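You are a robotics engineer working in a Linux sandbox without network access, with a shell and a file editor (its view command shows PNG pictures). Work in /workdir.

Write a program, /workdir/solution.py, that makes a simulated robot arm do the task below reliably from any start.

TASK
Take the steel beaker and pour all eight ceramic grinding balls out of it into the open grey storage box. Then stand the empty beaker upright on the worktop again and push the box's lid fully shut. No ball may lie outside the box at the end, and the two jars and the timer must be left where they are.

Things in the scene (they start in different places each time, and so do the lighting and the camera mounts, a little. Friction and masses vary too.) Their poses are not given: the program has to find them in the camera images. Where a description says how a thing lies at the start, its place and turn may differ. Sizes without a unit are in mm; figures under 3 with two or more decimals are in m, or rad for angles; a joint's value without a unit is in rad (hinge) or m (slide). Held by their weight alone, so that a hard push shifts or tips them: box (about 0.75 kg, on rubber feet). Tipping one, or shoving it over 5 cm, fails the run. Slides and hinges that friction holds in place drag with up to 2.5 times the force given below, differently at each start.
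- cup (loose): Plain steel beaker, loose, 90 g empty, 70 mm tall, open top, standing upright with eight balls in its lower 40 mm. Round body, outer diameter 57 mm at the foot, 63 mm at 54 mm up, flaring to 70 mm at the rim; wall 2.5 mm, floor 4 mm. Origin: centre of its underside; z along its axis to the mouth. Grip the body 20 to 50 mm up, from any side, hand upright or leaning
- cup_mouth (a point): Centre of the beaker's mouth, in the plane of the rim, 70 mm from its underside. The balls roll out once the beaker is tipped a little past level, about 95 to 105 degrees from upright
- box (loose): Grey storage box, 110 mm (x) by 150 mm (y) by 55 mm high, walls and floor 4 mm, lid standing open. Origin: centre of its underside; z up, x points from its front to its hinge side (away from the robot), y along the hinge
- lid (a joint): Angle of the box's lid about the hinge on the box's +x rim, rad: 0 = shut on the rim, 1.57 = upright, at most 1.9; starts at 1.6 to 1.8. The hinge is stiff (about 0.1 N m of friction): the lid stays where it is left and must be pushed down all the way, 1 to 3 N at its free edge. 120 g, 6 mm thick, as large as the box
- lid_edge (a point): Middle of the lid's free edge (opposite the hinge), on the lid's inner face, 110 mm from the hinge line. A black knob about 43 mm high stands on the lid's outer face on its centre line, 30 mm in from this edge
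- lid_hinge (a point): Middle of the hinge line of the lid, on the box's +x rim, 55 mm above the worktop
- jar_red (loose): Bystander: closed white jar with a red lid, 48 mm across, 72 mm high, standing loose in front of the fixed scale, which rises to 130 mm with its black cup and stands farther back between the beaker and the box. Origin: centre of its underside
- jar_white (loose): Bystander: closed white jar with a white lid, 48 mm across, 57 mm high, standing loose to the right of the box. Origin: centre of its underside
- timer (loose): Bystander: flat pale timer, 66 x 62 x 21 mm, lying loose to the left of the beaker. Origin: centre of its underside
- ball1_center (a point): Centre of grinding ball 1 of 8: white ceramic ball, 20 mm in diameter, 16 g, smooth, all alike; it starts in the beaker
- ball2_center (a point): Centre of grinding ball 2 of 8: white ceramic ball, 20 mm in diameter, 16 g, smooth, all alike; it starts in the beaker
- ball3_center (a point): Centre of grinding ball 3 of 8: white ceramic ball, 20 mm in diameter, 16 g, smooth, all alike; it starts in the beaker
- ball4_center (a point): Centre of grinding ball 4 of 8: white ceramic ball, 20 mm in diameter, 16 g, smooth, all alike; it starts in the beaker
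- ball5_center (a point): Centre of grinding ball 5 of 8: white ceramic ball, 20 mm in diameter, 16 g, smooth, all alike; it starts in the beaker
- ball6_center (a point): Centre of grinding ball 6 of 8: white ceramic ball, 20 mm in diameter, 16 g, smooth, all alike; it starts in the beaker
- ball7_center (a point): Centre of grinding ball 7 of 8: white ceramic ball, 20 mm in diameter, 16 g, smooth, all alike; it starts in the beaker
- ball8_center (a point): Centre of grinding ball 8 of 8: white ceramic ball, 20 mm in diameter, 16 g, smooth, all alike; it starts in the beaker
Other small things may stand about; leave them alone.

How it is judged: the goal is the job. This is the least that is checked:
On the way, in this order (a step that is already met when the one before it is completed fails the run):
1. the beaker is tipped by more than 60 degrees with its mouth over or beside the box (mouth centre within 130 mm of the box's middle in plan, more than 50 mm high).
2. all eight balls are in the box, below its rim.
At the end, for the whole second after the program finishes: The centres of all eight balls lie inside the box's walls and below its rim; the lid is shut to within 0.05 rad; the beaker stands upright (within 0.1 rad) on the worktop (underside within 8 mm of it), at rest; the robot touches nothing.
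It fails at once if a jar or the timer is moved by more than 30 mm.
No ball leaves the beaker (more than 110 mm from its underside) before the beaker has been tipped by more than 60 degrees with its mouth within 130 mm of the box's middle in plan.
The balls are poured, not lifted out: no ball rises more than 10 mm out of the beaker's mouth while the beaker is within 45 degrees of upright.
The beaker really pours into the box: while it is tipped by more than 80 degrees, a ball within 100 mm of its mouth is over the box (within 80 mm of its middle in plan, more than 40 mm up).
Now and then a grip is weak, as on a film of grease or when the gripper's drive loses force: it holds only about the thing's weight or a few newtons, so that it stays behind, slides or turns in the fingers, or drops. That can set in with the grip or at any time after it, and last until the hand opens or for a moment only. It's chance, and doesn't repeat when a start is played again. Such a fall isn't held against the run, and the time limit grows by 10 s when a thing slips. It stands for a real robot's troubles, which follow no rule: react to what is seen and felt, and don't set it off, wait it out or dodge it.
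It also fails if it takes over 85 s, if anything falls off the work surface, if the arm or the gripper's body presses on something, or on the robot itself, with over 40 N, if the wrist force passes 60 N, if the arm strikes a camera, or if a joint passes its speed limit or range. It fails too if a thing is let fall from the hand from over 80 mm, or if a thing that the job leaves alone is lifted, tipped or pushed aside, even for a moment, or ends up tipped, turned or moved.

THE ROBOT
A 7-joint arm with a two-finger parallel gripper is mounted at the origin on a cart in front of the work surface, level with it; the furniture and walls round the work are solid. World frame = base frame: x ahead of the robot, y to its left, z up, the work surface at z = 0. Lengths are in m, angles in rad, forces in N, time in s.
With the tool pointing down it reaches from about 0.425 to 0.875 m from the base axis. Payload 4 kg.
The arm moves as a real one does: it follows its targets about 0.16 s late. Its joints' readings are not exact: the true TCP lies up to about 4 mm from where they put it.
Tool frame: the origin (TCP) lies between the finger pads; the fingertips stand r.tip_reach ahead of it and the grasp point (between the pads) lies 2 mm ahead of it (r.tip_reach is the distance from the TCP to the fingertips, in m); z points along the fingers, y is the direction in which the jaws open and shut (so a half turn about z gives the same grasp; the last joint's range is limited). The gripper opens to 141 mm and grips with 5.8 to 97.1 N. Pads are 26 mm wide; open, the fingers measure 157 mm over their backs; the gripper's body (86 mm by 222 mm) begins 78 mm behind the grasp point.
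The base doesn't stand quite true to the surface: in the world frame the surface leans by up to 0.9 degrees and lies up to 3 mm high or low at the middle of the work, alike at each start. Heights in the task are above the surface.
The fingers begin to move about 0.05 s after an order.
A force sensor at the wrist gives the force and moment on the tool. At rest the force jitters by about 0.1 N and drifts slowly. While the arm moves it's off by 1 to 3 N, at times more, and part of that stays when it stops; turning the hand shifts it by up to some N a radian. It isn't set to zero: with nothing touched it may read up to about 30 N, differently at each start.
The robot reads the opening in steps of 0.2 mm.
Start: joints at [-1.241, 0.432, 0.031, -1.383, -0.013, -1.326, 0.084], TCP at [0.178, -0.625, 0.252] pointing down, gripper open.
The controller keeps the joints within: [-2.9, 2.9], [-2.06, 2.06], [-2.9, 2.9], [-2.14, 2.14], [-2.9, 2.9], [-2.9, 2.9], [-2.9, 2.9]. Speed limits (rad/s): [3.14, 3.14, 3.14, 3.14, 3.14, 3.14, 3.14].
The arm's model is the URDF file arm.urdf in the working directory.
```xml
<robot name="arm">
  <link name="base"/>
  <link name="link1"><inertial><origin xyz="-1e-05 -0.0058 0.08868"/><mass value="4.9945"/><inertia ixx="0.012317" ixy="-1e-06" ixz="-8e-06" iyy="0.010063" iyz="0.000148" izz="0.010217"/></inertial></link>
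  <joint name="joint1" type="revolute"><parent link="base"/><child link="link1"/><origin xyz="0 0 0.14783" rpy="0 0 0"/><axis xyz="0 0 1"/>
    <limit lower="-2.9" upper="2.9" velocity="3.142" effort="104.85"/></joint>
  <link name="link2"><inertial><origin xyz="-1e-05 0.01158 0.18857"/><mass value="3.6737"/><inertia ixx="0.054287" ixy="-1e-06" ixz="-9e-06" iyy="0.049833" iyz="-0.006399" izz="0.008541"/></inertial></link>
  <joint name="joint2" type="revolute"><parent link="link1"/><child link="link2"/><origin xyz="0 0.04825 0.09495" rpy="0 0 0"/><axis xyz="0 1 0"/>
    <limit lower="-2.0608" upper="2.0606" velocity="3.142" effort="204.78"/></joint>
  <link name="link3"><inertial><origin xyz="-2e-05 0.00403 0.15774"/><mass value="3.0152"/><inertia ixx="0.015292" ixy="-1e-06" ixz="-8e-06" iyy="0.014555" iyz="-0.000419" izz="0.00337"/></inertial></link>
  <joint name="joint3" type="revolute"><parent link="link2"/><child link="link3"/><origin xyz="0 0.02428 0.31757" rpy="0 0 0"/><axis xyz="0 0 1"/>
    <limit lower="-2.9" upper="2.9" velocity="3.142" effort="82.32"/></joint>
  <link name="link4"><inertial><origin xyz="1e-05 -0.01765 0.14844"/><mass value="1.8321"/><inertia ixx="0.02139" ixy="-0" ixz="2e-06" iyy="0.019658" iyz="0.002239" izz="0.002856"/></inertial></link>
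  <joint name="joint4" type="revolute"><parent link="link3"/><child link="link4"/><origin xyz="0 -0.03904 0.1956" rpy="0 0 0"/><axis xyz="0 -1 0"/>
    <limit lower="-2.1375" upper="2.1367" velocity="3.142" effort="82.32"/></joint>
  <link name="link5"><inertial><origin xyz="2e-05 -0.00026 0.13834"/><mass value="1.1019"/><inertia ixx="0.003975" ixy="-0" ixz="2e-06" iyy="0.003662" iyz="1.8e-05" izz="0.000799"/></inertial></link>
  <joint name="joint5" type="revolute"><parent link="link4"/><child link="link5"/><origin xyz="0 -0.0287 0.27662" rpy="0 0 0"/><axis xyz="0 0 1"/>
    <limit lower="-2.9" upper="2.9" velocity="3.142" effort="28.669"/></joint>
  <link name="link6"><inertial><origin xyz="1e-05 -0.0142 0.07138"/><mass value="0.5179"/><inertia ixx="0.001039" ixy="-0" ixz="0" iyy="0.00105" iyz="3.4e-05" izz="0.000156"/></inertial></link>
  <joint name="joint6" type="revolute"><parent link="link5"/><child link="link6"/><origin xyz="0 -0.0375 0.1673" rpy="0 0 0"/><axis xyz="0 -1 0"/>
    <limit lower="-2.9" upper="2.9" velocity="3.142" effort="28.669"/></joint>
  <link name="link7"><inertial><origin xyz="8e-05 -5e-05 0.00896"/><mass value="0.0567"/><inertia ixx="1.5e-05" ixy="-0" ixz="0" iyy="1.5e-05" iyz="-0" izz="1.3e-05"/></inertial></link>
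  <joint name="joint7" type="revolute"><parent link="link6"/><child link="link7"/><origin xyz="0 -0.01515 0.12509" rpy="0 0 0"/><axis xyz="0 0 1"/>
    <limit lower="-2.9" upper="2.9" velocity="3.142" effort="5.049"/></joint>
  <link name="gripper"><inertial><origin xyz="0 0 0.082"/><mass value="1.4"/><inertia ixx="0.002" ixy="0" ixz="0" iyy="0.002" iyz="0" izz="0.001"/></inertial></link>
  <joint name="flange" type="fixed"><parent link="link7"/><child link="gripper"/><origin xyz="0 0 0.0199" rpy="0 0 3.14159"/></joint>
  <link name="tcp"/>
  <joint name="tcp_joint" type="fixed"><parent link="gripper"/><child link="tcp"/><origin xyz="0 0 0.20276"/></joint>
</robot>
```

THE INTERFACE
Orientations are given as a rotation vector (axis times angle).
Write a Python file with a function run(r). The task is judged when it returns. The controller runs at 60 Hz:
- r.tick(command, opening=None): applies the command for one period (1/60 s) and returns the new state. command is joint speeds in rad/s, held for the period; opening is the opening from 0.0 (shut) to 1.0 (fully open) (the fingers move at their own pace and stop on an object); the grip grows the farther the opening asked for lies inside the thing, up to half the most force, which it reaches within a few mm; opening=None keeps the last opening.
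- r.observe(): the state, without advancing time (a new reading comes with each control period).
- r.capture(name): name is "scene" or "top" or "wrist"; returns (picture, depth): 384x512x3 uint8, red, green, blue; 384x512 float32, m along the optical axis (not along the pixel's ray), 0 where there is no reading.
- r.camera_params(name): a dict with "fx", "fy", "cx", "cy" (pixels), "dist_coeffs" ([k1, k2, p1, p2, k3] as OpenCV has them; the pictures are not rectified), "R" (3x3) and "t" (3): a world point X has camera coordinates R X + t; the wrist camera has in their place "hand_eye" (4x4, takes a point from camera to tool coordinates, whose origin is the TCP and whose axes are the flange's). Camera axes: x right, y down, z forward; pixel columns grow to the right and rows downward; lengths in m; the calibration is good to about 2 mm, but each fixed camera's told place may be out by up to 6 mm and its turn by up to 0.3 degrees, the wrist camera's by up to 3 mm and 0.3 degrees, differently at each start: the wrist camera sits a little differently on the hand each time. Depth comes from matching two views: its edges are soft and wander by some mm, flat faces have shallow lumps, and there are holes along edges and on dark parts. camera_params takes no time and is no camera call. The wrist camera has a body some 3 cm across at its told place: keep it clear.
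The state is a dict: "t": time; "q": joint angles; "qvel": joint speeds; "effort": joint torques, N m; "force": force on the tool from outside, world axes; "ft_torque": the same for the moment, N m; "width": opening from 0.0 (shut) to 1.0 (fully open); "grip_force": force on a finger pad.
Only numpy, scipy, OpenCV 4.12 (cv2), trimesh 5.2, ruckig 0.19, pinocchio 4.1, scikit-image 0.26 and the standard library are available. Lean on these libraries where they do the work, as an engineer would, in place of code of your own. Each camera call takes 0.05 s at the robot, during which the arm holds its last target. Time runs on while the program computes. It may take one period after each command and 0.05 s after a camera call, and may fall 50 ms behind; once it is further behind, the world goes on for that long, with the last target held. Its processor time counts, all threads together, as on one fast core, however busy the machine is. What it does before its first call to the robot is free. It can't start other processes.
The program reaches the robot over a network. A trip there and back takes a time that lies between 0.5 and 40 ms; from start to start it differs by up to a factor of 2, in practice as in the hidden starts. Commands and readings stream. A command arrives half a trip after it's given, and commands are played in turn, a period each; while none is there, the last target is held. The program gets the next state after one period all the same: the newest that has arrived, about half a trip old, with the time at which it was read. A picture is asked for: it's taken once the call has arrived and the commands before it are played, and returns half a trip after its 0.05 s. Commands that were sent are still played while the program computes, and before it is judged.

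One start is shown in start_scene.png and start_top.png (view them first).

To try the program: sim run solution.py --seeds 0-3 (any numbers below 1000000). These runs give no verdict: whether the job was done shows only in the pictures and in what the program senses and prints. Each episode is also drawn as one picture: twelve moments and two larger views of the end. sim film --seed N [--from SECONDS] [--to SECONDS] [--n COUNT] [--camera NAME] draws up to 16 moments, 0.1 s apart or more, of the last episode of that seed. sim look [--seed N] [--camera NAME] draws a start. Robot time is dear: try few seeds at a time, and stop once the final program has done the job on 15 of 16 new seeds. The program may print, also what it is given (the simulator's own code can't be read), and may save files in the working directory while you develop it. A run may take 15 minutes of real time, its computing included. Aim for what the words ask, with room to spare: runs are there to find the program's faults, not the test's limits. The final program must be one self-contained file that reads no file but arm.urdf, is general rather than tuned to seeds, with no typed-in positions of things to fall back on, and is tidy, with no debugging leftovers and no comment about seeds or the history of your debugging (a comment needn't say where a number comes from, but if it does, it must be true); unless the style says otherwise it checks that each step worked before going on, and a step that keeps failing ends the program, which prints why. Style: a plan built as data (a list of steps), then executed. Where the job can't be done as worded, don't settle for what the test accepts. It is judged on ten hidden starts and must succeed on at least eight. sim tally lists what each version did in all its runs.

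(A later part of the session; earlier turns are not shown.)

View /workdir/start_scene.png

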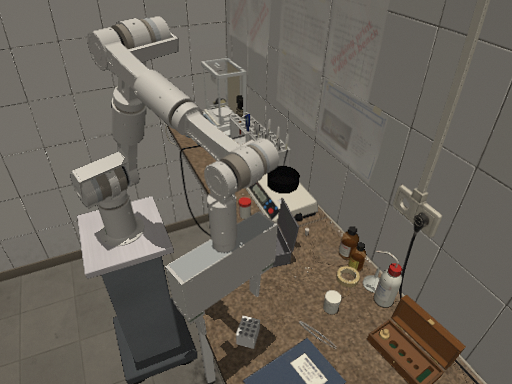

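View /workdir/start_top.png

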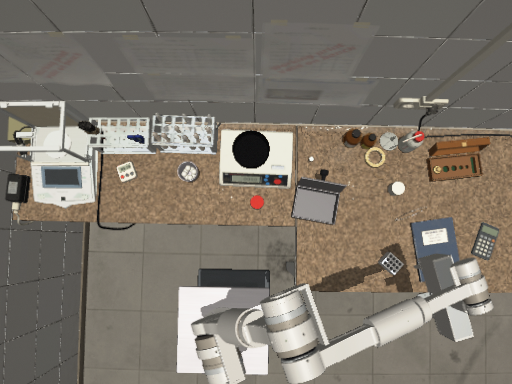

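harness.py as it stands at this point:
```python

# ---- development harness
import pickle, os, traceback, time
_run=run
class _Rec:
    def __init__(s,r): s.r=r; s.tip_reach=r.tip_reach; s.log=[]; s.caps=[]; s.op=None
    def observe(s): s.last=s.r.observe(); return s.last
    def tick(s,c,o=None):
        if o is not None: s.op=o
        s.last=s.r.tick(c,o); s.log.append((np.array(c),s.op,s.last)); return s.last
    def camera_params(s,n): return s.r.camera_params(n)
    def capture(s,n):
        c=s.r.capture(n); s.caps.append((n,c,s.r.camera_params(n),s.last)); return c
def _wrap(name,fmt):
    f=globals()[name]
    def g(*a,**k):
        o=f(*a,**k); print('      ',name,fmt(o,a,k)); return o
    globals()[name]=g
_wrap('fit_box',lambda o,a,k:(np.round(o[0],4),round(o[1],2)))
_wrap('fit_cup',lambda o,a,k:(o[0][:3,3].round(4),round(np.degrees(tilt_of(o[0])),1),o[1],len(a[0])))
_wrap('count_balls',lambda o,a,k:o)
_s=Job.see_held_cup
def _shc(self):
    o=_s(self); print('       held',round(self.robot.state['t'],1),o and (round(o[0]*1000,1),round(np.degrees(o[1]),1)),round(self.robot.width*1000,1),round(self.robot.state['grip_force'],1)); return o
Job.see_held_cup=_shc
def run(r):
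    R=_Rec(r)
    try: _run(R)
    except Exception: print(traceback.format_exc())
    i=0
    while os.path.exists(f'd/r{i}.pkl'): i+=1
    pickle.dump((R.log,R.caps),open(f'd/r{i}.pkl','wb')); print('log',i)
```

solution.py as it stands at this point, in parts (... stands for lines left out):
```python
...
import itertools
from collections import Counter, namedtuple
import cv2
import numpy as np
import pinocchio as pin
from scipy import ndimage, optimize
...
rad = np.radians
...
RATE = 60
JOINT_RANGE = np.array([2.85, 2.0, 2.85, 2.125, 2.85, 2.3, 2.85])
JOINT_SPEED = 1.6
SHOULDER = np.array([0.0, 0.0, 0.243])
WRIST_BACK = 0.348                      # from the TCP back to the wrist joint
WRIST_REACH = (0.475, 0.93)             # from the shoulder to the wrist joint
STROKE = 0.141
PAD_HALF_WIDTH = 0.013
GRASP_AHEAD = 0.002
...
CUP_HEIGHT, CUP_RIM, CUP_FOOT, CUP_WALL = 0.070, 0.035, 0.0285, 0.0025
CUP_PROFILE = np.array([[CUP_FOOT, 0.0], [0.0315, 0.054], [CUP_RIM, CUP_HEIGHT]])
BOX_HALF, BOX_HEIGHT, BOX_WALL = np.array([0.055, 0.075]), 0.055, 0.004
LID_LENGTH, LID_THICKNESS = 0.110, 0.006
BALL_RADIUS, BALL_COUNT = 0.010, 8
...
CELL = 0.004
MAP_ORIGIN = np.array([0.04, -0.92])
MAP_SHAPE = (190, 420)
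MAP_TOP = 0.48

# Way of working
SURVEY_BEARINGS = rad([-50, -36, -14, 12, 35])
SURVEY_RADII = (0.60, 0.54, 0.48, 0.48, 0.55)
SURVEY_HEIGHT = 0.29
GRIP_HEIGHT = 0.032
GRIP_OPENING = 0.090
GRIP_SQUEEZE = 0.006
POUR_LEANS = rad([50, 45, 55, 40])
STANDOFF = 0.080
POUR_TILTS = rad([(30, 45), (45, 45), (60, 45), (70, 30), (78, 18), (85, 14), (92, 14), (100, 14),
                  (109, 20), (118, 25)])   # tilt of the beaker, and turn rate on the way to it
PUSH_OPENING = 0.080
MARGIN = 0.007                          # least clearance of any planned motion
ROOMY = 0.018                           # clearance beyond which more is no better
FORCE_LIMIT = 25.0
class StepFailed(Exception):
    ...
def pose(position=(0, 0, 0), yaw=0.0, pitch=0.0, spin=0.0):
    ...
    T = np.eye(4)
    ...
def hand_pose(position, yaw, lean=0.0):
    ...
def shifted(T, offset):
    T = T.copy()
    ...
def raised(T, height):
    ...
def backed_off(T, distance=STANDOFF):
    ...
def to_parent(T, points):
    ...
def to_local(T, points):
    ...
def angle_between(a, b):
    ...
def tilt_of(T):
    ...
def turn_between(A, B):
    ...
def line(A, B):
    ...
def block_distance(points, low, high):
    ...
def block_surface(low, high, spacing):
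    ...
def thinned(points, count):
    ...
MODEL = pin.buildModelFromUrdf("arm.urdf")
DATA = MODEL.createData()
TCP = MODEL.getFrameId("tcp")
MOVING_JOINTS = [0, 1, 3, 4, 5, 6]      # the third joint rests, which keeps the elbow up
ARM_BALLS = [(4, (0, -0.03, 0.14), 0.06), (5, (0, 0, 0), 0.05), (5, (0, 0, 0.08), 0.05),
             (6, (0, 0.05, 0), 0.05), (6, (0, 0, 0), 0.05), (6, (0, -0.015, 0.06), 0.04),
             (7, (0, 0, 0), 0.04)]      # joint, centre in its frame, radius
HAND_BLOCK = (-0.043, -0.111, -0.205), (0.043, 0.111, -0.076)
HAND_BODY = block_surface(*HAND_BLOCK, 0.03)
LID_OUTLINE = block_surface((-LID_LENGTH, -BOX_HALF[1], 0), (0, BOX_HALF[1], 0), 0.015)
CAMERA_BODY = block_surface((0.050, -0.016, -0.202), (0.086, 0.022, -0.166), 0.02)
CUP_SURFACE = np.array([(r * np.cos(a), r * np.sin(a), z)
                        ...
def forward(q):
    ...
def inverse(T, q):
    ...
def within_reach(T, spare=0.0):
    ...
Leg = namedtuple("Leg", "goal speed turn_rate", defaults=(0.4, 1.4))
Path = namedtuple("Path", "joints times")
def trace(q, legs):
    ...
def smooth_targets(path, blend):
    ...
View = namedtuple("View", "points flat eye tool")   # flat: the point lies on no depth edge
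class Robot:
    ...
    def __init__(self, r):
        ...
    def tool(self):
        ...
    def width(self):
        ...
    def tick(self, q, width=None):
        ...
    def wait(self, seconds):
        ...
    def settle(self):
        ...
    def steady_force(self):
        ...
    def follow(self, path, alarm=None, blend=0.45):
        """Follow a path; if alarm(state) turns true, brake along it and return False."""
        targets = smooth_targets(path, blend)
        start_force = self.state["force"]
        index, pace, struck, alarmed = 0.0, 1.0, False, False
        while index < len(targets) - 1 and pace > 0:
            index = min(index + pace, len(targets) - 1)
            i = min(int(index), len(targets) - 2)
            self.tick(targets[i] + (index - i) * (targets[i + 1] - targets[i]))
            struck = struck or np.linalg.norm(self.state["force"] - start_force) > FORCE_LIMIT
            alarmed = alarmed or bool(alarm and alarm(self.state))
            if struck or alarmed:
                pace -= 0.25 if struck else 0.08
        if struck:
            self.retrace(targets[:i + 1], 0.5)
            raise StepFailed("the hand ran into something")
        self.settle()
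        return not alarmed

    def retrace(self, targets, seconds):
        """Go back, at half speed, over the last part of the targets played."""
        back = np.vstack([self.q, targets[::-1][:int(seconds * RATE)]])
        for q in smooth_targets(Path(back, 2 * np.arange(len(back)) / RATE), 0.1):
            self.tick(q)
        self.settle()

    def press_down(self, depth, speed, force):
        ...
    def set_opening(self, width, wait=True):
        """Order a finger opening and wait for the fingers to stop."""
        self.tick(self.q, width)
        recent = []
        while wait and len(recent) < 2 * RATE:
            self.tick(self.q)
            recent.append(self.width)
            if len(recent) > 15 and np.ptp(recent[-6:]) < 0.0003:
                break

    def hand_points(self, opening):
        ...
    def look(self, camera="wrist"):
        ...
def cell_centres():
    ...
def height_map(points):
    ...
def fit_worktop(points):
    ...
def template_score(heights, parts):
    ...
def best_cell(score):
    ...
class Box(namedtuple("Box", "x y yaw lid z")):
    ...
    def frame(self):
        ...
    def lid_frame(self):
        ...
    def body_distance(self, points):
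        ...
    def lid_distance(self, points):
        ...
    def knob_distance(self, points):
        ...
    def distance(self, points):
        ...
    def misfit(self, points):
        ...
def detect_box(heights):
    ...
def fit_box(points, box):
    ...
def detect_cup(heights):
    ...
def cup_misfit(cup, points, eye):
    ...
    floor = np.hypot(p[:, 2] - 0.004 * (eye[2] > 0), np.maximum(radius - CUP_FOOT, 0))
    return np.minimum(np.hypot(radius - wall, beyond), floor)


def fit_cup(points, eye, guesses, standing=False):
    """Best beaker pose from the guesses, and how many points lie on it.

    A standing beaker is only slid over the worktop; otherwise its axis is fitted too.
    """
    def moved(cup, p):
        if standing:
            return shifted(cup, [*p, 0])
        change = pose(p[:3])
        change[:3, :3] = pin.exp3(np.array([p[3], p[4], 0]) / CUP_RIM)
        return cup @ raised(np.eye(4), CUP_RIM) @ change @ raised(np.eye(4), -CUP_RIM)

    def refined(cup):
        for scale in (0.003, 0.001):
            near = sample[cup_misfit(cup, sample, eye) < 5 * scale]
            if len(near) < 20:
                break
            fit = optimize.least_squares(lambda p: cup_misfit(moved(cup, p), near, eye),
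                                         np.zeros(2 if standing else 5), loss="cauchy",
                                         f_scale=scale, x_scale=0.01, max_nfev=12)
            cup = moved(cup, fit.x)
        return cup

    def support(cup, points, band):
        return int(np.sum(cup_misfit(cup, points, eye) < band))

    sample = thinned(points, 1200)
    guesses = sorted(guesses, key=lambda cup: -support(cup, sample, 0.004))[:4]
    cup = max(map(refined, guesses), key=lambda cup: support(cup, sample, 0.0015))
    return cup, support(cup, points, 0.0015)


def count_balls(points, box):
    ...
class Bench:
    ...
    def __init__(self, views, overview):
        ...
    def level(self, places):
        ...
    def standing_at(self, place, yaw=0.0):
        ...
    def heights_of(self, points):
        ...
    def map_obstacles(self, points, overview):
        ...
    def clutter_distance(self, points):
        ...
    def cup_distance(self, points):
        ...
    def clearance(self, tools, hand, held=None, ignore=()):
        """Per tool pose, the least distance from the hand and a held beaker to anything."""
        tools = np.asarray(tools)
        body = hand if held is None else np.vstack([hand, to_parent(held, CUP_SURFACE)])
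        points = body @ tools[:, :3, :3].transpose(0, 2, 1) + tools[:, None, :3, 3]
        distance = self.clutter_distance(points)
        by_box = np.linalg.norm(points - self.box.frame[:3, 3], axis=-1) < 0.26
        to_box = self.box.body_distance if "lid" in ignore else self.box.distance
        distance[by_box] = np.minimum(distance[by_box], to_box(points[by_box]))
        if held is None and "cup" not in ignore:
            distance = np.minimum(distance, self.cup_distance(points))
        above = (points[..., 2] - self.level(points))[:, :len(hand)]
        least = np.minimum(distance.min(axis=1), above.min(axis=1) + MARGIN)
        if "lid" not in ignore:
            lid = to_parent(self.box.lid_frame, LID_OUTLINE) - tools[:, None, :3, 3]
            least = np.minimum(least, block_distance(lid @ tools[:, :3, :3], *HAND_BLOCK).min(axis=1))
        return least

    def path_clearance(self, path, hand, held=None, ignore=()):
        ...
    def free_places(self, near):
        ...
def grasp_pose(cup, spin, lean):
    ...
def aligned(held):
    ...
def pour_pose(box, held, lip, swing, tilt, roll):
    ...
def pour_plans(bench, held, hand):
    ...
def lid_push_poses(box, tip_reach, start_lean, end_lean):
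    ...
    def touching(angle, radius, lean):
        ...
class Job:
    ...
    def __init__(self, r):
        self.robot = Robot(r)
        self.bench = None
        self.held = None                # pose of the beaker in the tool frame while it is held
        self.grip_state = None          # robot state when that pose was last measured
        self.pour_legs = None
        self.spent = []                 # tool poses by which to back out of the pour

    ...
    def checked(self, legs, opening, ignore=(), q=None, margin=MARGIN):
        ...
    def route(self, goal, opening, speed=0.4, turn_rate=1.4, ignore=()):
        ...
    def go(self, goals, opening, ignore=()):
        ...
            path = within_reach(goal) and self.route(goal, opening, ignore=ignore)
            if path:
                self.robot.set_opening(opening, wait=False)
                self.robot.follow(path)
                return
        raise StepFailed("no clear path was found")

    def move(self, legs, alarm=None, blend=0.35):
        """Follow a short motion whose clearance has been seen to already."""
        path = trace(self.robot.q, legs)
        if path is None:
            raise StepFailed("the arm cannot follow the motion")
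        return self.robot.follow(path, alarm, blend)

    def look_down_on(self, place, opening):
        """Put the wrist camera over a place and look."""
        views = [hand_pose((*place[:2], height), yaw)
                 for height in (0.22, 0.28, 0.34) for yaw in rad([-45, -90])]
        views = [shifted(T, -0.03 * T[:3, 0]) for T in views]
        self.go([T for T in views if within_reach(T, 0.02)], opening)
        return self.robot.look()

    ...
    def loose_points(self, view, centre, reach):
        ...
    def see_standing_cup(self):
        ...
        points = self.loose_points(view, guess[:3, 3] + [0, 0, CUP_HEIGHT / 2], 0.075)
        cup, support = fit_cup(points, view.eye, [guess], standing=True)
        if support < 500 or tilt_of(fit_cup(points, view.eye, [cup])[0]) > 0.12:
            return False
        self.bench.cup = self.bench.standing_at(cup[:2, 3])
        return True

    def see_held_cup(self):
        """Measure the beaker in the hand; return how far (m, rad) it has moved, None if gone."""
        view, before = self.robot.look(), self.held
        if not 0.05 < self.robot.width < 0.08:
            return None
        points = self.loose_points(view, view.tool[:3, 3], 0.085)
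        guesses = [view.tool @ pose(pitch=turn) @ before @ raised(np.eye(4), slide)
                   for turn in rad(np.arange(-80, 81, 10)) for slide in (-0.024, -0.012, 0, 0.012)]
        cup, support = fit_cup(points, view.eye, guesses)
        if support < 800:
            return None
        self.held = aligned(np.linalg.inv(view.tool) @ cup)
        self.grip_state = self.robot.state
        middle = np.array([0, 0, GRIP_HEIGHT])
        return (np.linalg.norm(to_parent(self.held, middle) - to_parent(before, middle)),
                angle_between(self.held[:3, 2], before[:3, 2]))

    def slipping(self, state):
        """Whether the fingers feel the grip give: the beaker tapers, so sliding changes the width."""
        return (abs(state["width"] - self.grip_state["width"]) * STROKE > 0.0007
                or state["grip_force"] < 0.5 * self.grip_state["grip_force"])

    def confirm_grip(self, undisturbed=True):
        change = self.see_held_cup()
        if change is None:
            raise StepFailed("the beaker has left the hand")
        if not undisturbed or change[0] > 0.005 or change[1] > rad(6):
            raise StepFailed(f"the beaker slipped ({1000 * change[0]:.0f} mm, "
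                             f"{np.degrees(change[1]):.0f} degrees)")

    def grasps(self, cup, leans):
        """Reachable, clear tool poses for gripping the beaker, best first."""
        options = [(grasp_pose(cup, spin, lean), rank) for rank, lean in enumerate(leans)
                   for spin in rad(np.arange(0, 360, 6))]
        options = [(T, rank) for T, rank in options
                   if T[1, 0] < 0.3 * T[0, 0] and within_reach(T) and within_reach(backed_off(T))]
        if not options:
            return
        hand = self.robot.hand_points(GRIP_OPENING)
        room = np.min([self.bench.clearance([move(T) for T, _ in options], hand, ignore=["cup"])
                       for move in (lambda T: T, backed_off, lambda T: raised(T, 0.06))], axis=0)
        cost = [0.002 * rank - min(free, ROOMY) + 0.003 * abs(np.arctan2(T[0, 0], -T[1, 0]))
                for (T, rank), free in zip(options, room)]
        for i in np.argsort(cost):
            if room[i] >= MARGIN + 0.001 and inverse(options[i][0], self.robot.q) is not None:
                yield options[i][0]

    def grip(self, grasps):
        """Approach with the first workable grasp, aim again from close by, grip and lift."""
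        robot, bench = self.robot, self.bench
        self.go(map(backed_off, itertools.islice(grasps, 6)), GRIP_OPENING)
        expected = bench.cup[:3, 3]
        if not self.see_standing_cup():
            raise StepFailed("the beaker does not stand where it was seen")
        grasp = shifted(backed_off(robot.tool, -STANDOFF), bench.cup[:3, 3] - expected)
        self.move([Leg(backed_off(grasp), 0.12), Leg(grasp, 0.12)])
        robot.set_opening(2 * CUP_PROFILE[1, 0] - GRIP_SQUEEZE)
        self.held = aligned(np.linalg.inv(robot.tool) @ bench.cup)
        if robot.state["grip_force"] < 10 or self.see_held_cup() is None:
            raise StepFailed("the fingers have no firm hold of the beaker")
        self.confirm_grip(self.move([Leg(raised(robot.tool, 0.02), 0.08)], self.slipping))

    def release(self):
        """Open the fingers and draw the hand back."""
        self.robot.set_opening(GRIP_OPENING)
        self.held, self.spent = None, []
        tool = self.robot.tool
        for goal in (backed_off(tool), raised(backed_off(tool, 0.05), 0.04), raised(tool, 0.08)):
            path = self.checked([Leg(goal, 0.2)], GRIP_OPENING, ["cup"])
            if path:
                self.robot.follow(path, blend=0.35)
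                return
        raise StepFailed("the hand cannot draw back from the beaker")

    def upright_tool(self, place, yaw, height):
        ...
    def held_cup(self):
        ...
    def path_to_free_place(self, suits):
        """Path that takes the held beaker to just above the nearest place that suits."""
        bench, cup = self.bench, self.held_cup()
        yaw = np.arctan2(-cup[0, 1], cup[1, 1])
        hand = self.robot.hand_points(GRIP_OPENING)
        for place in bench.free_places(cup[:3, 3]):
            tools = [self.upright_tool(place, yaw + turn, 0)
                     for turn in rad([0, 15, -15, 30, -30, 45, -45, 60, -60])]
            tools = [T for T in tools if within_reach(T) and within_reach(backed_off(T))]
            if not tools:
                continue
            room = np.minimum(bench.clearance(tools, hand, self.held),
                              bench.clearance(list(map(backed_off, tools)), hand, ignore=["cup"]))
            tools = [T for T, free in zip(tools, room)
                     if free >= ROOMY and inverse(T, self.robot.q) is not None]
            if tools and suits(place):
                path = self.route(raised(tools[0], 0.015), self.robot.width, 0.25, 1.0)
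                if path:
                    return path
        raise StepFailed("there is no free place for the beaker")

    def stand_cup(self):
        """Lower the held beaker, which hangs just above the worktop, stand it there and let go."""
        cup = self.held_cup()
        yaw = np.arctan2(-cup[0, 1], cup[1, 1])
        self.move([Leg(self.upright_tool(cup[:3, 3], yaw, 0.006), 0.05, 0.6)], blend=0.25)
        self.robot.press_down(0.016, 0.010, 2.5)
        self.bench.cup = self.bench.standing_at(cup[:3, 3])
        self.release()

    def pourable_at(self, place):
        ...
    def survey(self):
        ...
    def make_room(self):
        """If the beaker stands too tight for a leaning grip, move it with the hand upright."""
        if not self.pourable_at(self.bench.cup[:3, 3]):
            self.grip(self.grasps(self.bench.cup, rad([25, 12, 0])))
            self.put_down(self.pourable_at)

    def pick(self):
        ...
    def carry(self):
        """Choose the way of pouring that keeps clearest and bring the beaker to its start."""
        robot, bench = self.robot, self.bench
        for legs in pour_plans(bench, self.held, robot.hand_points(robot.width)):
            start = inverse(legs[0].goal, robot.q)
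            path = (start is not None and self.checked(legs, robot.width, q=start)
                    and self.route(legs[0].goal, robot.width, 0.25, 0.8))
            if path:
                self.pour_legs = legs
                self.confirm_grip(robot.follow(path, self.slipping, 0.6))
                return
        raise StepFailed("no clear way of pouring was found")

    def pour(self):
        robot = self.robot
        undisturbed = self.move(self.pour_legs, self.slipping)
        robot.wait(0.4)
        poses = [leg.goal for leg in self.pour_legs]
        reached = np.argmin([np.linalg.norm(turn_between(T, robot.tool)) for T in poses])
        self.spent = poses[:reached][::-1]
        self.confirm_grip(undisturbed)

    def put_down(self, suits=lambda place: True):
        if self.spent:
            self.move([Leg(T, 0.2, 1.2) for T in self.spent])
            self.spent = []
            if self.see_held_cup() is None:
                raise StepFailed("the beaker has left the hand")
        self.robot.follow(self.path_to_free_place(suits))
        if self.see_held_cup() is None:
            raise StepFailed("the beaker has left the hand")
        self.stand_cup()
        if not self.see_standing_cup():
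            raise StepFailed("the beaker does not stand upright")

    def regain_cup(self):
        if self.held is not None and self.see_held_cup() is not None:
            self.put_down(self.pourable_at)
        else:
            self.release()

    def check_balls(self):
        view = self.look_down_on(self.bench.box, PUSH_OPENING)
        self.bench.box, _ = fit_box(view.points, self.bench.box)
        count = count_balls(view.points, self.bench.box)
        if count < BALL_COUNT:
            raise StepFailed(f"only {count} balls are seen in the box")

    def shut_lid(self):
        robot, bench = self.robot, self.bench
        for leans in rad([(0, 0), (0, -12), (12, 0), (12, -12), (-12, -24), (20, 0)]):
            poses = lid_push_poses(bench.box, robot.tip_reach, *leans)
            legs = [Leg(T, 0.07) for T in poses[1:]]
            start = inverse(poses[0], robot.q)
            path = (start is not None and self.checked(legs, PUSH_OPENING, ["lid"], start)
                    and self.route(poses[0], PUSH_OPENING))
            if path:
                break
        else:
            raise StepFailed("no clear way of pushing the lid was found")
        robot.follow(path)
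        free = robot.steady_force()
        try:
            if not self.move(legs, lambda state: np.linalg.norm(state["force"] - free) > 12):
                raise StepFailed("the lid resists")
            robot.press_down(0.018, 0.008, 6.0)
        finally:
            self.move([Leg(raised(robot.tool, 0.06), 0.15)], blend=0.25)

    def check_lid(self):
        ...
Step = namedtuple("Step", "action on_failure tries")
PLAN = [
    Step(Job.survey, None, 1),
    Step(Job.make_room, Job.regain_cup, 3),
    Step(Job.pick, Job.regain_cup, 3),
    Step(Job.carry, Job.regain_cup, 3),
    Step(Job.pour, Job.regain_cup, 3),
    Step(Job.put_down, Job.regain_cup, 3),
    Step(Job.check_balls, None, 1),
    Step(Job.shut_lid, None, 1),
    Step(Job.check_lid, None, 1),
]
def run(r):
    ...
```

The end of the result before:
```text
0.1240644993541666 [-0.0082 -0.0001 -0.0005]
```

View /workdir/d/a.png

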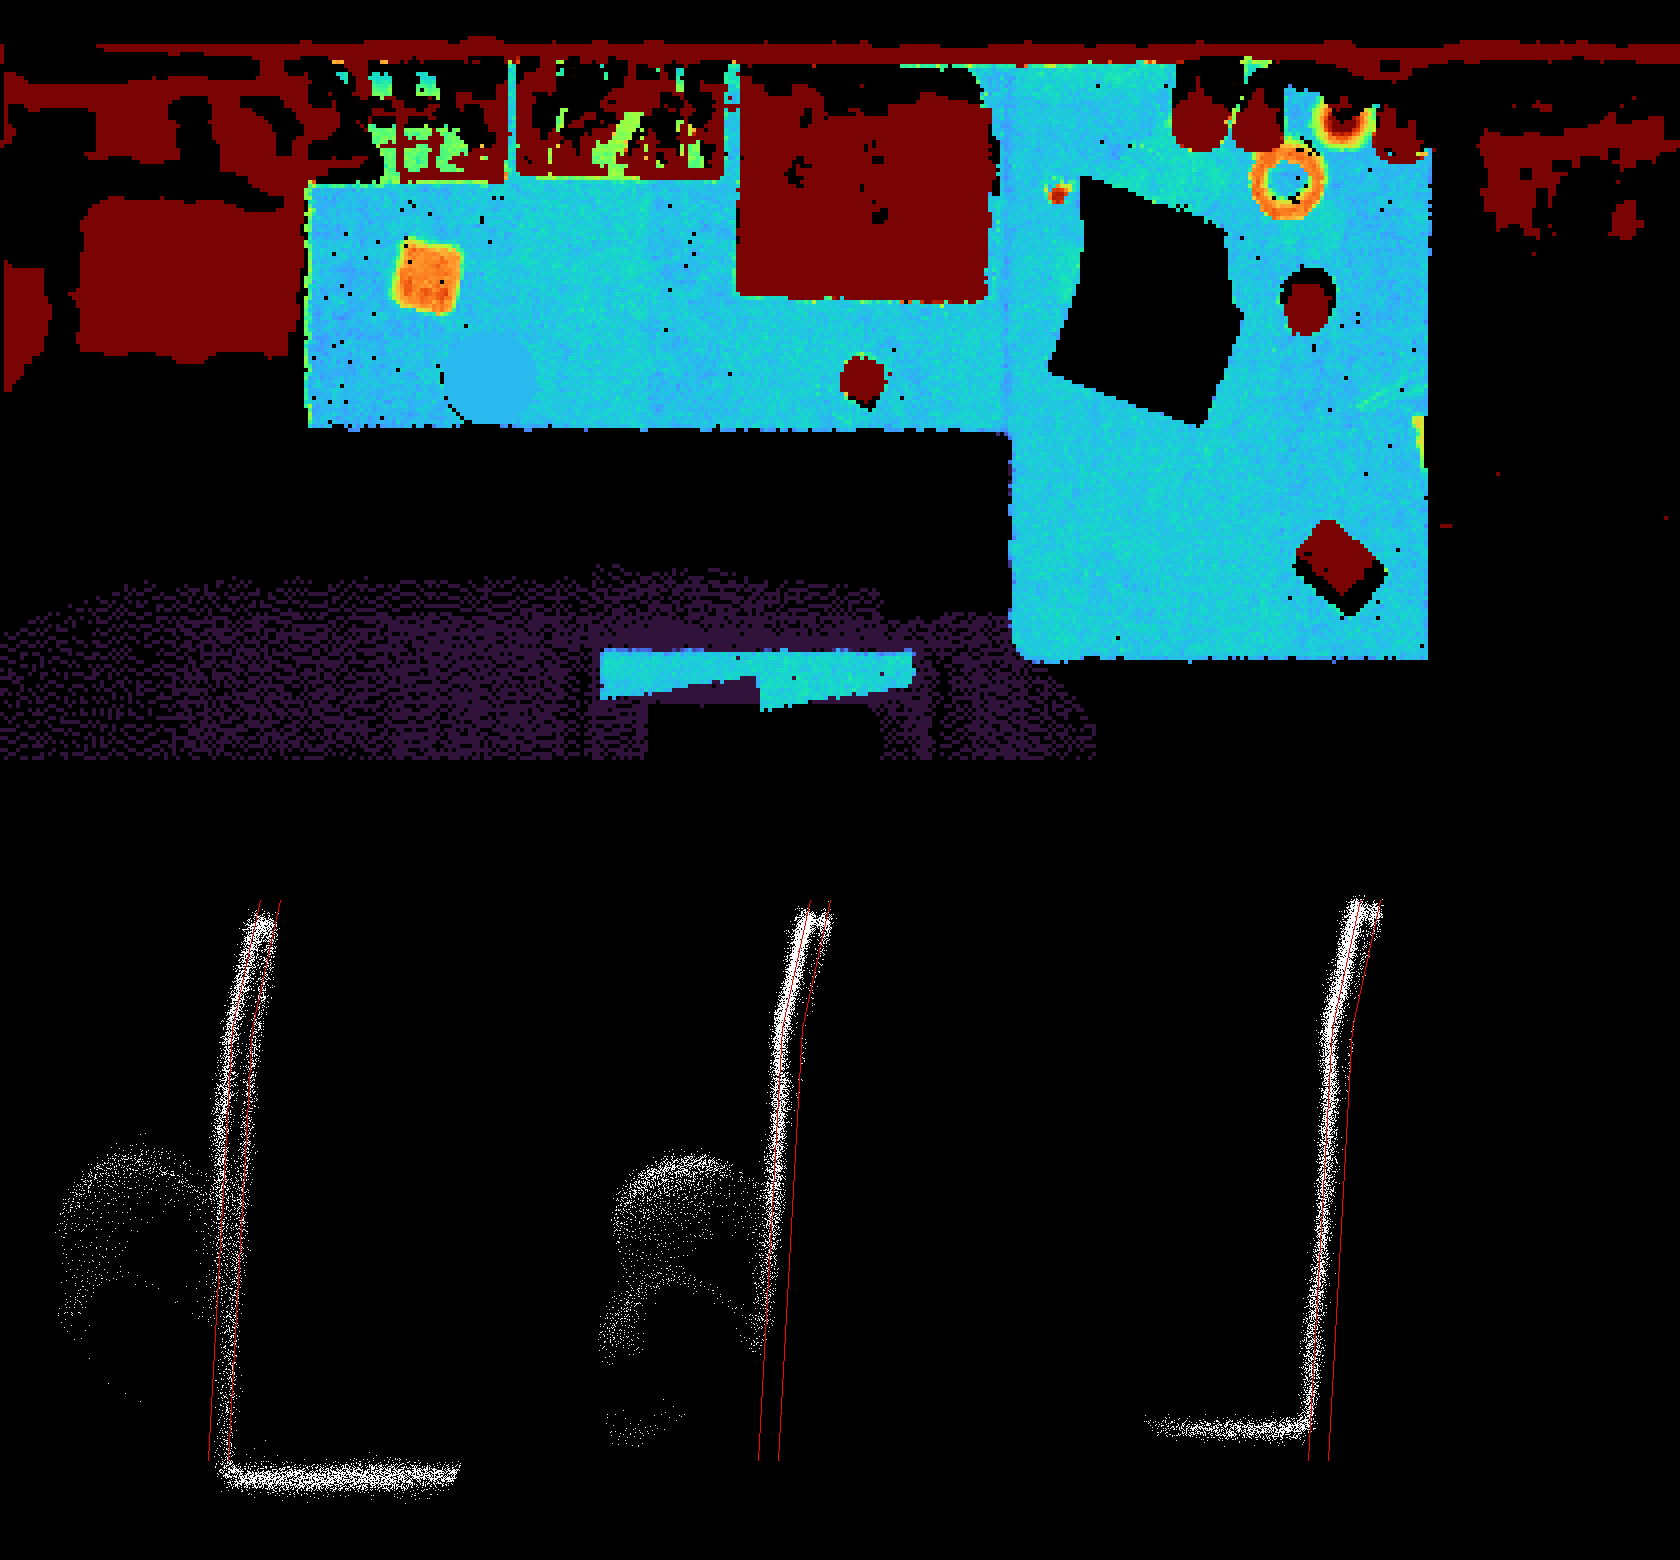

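```bash
cd /workdir; export OPENBLAS_NUM_THREADS=1; python - <<'E'
s=open('solution.py').read()
def rep(a,b):
    global s
    assert s.count(a)==1,(s.count(a),a); s=s.replace(a,b)
def between(a,b,new):
    global s
    i=s.index(a); j=s.index(b,i) if b else len(s); s=s[:i]+new+s[j:]
rep("GRIP_HEIGHT = 0.032","GRIP_HEIGHT = 0.036")
rep("GRIP_SQUEEZE = 0.006","GRIP_CLOSED = 0.055")
rep("2 * CUP_PROFILE[1, 0] - GRIP_SQUEEZE","GRIP_CLOSED")
rep('''        above = (points[..., 2] - self.level(points))[:, :len(hand)]
        least = np.minimum(distance.min(axis=1), above.min(axis=1) + MARGIN)
''','''        fingertip_allowance = np.where(hand[:, 2] > -0.03, 0.014, 0.0)
        above = (points[..., 2] - self.level(points))[:, :len(hand)] + fingertip_allowance
        least = np.minimum(distance.min(axis=1), above.min(axis=1))
''')
rep('''"""Follow a path; if alarm(state) turns true, brake along it and return False."""''','''"""Follow a path. If alarm(state) turns true, brake along it and return the rest of it."""''')
rep('''        self.settle()
        return not alarmed
''','''        self.settle()
        rest = np.vstack([self.q, targets[i + 2:]])
        return Path(rest, np.arange(len(rest)) / RATE) if len(rest) > 1 else None
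''')
rep("if len(recent) > 15 and np.ptp(recent[-6:]) < 0.0003:","if len(recent) > 15 and np.ptp(recent[-12:]) < 0.0003:")
rep('''    A standing beaker is only slid over the worktop; otherwise its axis is fitted too.
''','''    A standing beaker is only shifted; otherwise its axis is fitted too.
''')
rep("return shifted(cup, [*p, 0])","return shifted(cup, p)")
rep("np.zeros(2 if standing else 5)","np.zeros(3 if standing else 5)")
rep('''        self.grip_state = None          # robot state when that pose was last measured
        self.pour_legs = None
        self.spent = []                 # tool poses by which to back out of the pour
''','''        self.gripped = None             # that pose as it was when the fingers closed
        self.grip_state = None          # robot state when that pose was last measured
        self.pour_legs = []
        self.pour_cups = []             # poses of the beaker at the ends of those legs
        self.emptied = False
''')
between("    def see_held_cup(self):","    def slipping",'''    def see_held_cup(self):
        """Measure the beaker in the hand, and whether it has emptied; return whether it is there."""
        view = self.robot.look()
        if not GRIP_CLOSED + 0.0005 < self.robot.width < 0.08:
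            return False
        points = self.loose_points(view, view.tool[:3, 3], 0.085)
        guesses = [view.tool @ pose(pitch=turn) @ self.held @ raised(np.eye(4), slide)
                   for turn in rad(np.arange(-90, 91, 10)) for slide in (-0.024, -0.012, 0, 0.012)]
        cup, support = fit_cup(points, view.eye, guesses)
        if support < 800:
            return False
        self.held = aligned(np.linalg.inv(view.tool) @ cup)
        self.grip_state = self.robot.state
        if tilt_of(cup) > rad(90):
            inside = to_local(cup, points)
            self.emptied = np.sum((np.hypot(inside[:, 0], inside[:, 1]) < CUP_FOOT - 0.006)
                                  & (inside[:, 2] > 0.012) & (inside[:, 2] < 0.06)) < 80
        return True

''')
between("    def confirm_grip(","    def grasps",'''    def require_held_cup(self):
        if not self.see_held_cup():
            raise StepFailed("the beaker has left the hand")

    def carry_along(self, path, blend=0.35):
        """Follow a path with the beaker; look at it at the end and whenever it seems to slip."""
        middle = np.array([0, 0, GRIP_HEIGHT])
        while path:
            path = self.robot.follow(path, self.slipping, blend)
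            self.require_held_cup()
            slide = np.linalg.norm(to_parent(self.held, middle) - to_parent(self.gripped, middle))
            turn = angle_between(self.held[:3, 2], self.gripped[:3, 2])
            if slide > 0.006 or turn > rad(7):
                raise StepFailed(f"the beaker slipped by {1000 * slide:.0f} mm "
                                 f"and {np.degrees(turn):.0f} degrees")
            if self.robot.state["grip_force"] < FIRM_GRIP:
                raise StepFailed("the grip has gone weak")

''')
rep('''state["grip_force"] < 0.5 * self.grip_state["grip_force"])''','''state["grip_force"] < FIRM_GRIP)''')
rep("POUR_LEANS =","FIRM_GRIP = 20.0\nPOUR_LEANS =")
between('''        if robot.state["grip_force"] < 10''',"    def release",'''        if robot.state["grip_force"] < FIRM_GRIP or not self.see_held_cup():
            self.release()
            raise StepFailed("the fingers have no firm hold of the beaker")
        self.gripped = self.held
        self.carry_along(self.traced([Leg(raised(robot.tool, 0.02), 0.08)]))

''')
rep("self.held, self.spent = None, []","self.held, self.pour_cups = None, []")
between("    def move(self, legs","    def look_down_on",'''    def traced(self, legs):
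        """Path along legs whose clearance has been seen to already."""
        path = trace(self.robot.q, legs)
        if path is None:
            raise StepFailed("the arm cannot follow the motion")
        return path

    def move(self, legs, blend=0.35):
        self.robot.follow(self.traced(legs), blend=blend)

''')
rep('''yaw, 0.006), 0.05, 0.6)], blend=0.25)
        self.robot.press_down(0.016, 0.010, 2.5)''','''yaw, 0.010), 0.05, 0.6)], blend=0.25)
        self.robot.press_down(0.022, 0.012, 2.0)''')
rep("raised(tools[0], 0.015)","raised(tools[0], 0.018)")
rep('''                self.confirm_grip(robot.follow(path, self.slipping, 0.6))
''','''                self.carry_along(path, 0.6)
''')
between("    def pour(self):","    def check_balls",'''    def pour(self):
        """Tip the beaker, with a look at the grip just before the balls start to roll."""
        self.pour_cups = [leg.goal @ self.held for leg in self.pour_legs]
        safe = sum(tilt_of(cup) < rad(65) for cup in self.pour_cups)
        self.carry_along(self.traced(self.pour_legs[:safe]))
        self.carry_along(self.traced(self.pour_legs[safe:]))
        if not self.emptied:
            self.robot.wait(0.6)
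            self.require_held_cup()
        if not self.emptied:
            raise StepFailed("balls are left in the beaker")

    def tip_back(self):
        """Undo the pour, by the beaker's present pose in the hand, as low as is clear."""
        tilt, to_tool = tilt_of(self.held_cup()), np.linalg.inv(self.held)
        tools = [cup @ to_tool for cup in self.pour_cups[::-1] if tilt_of(cup) < tilt - 0.03]
        for lift in (0.0, 0.015, 0.03, 0.06) if tools else ():
            legs = [Leg(raised(T, lift), 0.2, 1.2) for T in [self.robot.tool, *tools]]
            path = self.checked(legs, self.robot.width, margin=0.003)
            if path:
                self.robot.follow(path)
                self.require_held_cup()
                break
        self.pour_cups = []

    def put_down(self):
        self.tip_back()
        self.robot.follow(self.path_to_free_place(lambda p: self.emptied or self.pourable_at(p)))
        self.require_held_cup()
        self.stand_cup()
        if not self.see_standing_cup():
            raise StepFailed("the beaker does not stand upright")

    def regain_cup(self):
        """Get the beaker standing and the hand empty, whatever has happened."""
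        if self.held is not None and self.see_held_cup():
            self.put_down()
        else:
            self.release()

''')
rep("self.put_down(self.pourable_at)","self.put_down()")
rep('''            if not self.move(legs, lambda state: np.linalg.norm(state["force"] - free) > 12):
''','''            if robot.follow(self.traced(legs), lambda s: np.linalg.norm(s["force"] - free) > 12):
''')
open('solution.py','w').write(s)
h=open('harness.py').read()
a=h.index("    o=_s(self)"); b=h.index("Job.see_held_cup=_shc")
h=h[:a]+'''    o=_s(self); print('       held',o,round(self.robot.state['t'],1),(to_parent(self.held,np.array([0,0,.036]))*1000).round(1),round(np.degrees(np.arctan2(self.held[0,2],-self.held[2,2])),1),round(self.robot.width*1000,1),round(self.robot.state['grip_force'],1),self.emptied); return o
'''+h[b:]
h=h.replace("(np.round(o[0],4),round(o[1],2))","(np.round(o[0],4).tolist(),round(float(o[1]),2))").replace("round(np.degrees(tilt_of(o[0])),1)","round(float(np.degrees(tilt_of(o[0]))),1)").replace("traceback.format_exc()","traceback.format_exc()[-600:]")
open('harness.py','w').write(h)
E
cat solution.py harness.py > dev.py; sim run dev.py --seeds 2-4
```

```text
seed 2: ran (16.06 s, 1.45 s of it while the program computed)
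  peaks (forces smoothed over 0.04 s; joint_speed as a share of its limit): {'wrist_N': 5.06, 'joint_speed': 0.5}
  printed:
           fit_box ([0.3752, -0.4558, -0.3498, 1.7307, -0.0011], 0.9)
      7.5 s  survey: done
           fit_cup (array([ 0.5214,  0.0915, -0.0024]), 0.0, 2461, 5046)
           fit_cup (array([ 0.5219,  0.0908, -0.0023]), 0.7, 2477, 5046)
           fit_cup (array([0.5114, 0.0983, 0.0319]), 22.1, 2192, 5872)
           held True 12.8 [  8.3   0.4 -29. ] 34.1 66.1 48.5 False
           fit_cup (array([0.5097, 0.0977, 0.0525]), 24.4, 2230, 6180)
           held True 14.3 [  8.    0.1 -29.2] 36.3 66.1 48.5 False
     14.3 s  make_room: there is no free place for the beaker
           fit_cup (array([0.5099, 0.0981, 0.0523]), 24.1, 2140, 6122)
           held True 14.6 [  7.7   0.4 -29.1] 36.2 66.1 48.5 False
    ^^
      File "/workdir/dev.py", line 1067, in run
        step.on_failure(job)
        ~~~~~~~~~~~~~~~^^^^^
      File "/workdir/dev.py", line 999, in regain_cup
        self.put_down()
        ~~~~~~~~~~~~~^^
      File "/workdir/dev.py", line 990, in put_down
        self.robot.follow(self.path_to_free_place(lambda p: self.emptied or self.pourable_at(p)))
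                          ~~~~~~~~~~~~~~~~~~~~~~~^^^^^^^^^^^^^^^^^^^^^^^^^^^^^^^^^^^^^^^^^^^^^^^
      File "/workdir/dev.py", line 916, in path_to_free_place
        raise StepFailed("there is no free place for the beaker")
    program.StepFailed: there is no free place for the beaker
    
    log 2
seed 3: ran (46.91 s, 1.82 s of it while the program computed)
  peaks (forces smoothed over 0.04 s; joint_speed as a share of its limit): {'wrist_N': 10.9, 'joint_speed': 0.51}
  printed:
           fit_box ([0.4813, -0.4346, -0.0754, 1.6362, 0.0008], 0.87)
      7.8 s  survey: done
      7.8 s  make_room: done
           fit_cup (array([0.4275, 0.1513, 0.0055]), 0.0, 5188, 6408)
           fit_cup (array([0.4279, 0.1519, 0.006 ]), 0.8, 5215, 6408)
           fit_cup (array([0.4267, 0.1516, 0.0049]), 0.7, 6812, 9330)
           held True 12.2 [5.  1.4 0.1] 50.4 61.3 48.4 False
           fit_cup (array([0.4262, 0.1508, 0.0248]), 0.6, 6880, 9418)
           held True 13.2 [ 5.2  1.4 -0.1] 50.4 61.3 48.5 False
     13.2 s  pick: done
           fit_cup (array([ 0.485 , -0.3458,  0.0828]), 29.7, 6313, 9485)
           held True 16.9 [ 5.3  1.6 -0.1] 50.2 61.3 48.4 False
     16.9 s  carry: done
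           fit_cup (array([ 0.4883, -0.3326,  0.0918]), 59.8, 6288, 9578)
           held True 18.9 [5.1 1.6 0.2] 50.1 61.3 48.4 False
           fit_cup (array([ 0.4865, -0.3612,  0.1279]), 113.6, 10281, 10493)
           held True 23.9 [5.9 1.6 1.5] 45.0 61.1 48.3 True
     23.9 s  pour: done
           fit_cup (array([ 0.4833, -0.3471,  0.0818]), 29.7, 10098, 10320)
           held True 26.9 [5.5 1.6 1.6] 44.9 61.1 48.4 True
           fit_cup (array([ 0.422 , -0.2779,  0.0186]), 0.1, 10223, 10484)
           held True 29.8 [5.4 1.5 1.7] 44.9 61.1 48.4 True
           fit_cup (array([ 0.422 , -0.2785,  0.0046]), 0.0, 5689, 5870)
           fit_cup (array([ 0.4223, -0.2787,  0.005 ]), 0.5, 5678, 5870)
     33.5 s  put_down: done
           fit_box ([0.4822, -0.4358, -0.0797, 1.6271, 0.0008], 0.84)
           count_balls 8
     36.4 s  check_balls: done
     44.0 s  shut_lid: done
           fit_box ([0.48, -0.4362, -0.0862, 0.0884, 0.0008], 0.93)
     45.5 s  check_lid: the lid is still open by 0.09 rad
    log 4
seed 4: ran (46.08 s, 1.93 s of it while the program computed)
  peaks (forces smoothed over 0.04 s; joint_speed as a share of its limit): {'wrist_N': 8.84, 'joint_speed': 0.56}
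  printed:
           fit_box ([0.4569, -0.3882, -0.3535, 1.7323, -0.0041], 0.9)
      7.7 s  survey: done
      7.7 s  make_room: done
           fit_cup (array([0.4199, 0.2685, 0.0025]), 0.0, 5340, 6535)
           fit_cup (array([0.4199, 0.2683, 0.0024]), 0.2, 5340, 6535)
           fit_cup (array([0.418 , 0.2685, 0.0026]), 0.9, 7071, 9441)
           held True 12.2 [ 7.   1.6 -1.8] 50.3 59.8 48.3 False
           fit_cup (array([0.418 , 0.2672, 0.0223]), 0.7, 7016, 9434)
           held True 13.2 [ 7.2  1.4 -1.6] 50.2 59.8 48.3 False
     13.2 s  pick: done
           fit_cup (array([ 0.4862, -0.3039,  0.0776]), 29.6, 6693, 9435)
           held True 17.2 [ 6.9  1.6 -1.2] 49.8 59.8 48.3 False
     17.2 s  carry: done
           fit_cup (array([ 0.4927, -0.2925,  0.0869]), 59.8, 6391, 9660)
           held True 19.2 [ 6.8  1.2 -1.2] 50.0 59.8 48.3 False
           fit_cup (array([ 0.4785, -0.3184,  0.1261]), 117.0, 10244, 10423)
           held True 23.9 [ 6.7  1.7 -0.8] 49.3 59.6 48.4 True
     23.9 s  pour: done
           fit_cup (array([ 0.485 , -0.305 ,  0.0761]), 29.6, 10207, 10360)
           held True 26.8 [ 6.5  1.4 -0.8] 49.3 59.6 48.4 True
           fit_cup (array([ 0.2419, -0.3793,  0.0159]), 0.2, 10003, 10183)
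           held True 29.5 [ 6.3  1.4 -0.8] 49.4 59.6 48.4 True
           fit_cup (array([ 0.2409, -0.3791,  0.0031]), 0.0, 6709, 6956)
           fit_cup (array([ 0.2407, -0.3796,  0.003 ]), 0.7, 6754, 6956)
     32.9 s  put_down: done
           fit_box ([0.4581, -0.3887, -0.3529, 1.7275, -0.0041], 0.87)
           count_balls 8
     36.1 s  check_balls: done
     42.8 s  shut_lid: done
           fit_box ([0.4576, -0.3861, -0.3443, 0.0923, -0.0041], 0.93)
     44.6 s  check_lid: the lid is still open by 0.09 rad
    log 3
seed 2 drawn, picture: /workdir/pics/film_11_2.png
seed 3 drawn, picture: /workdir/pics/film_11_3.png
seed 4 drawn, picture: /workdir/pics/film_11_4.png
3 run
```

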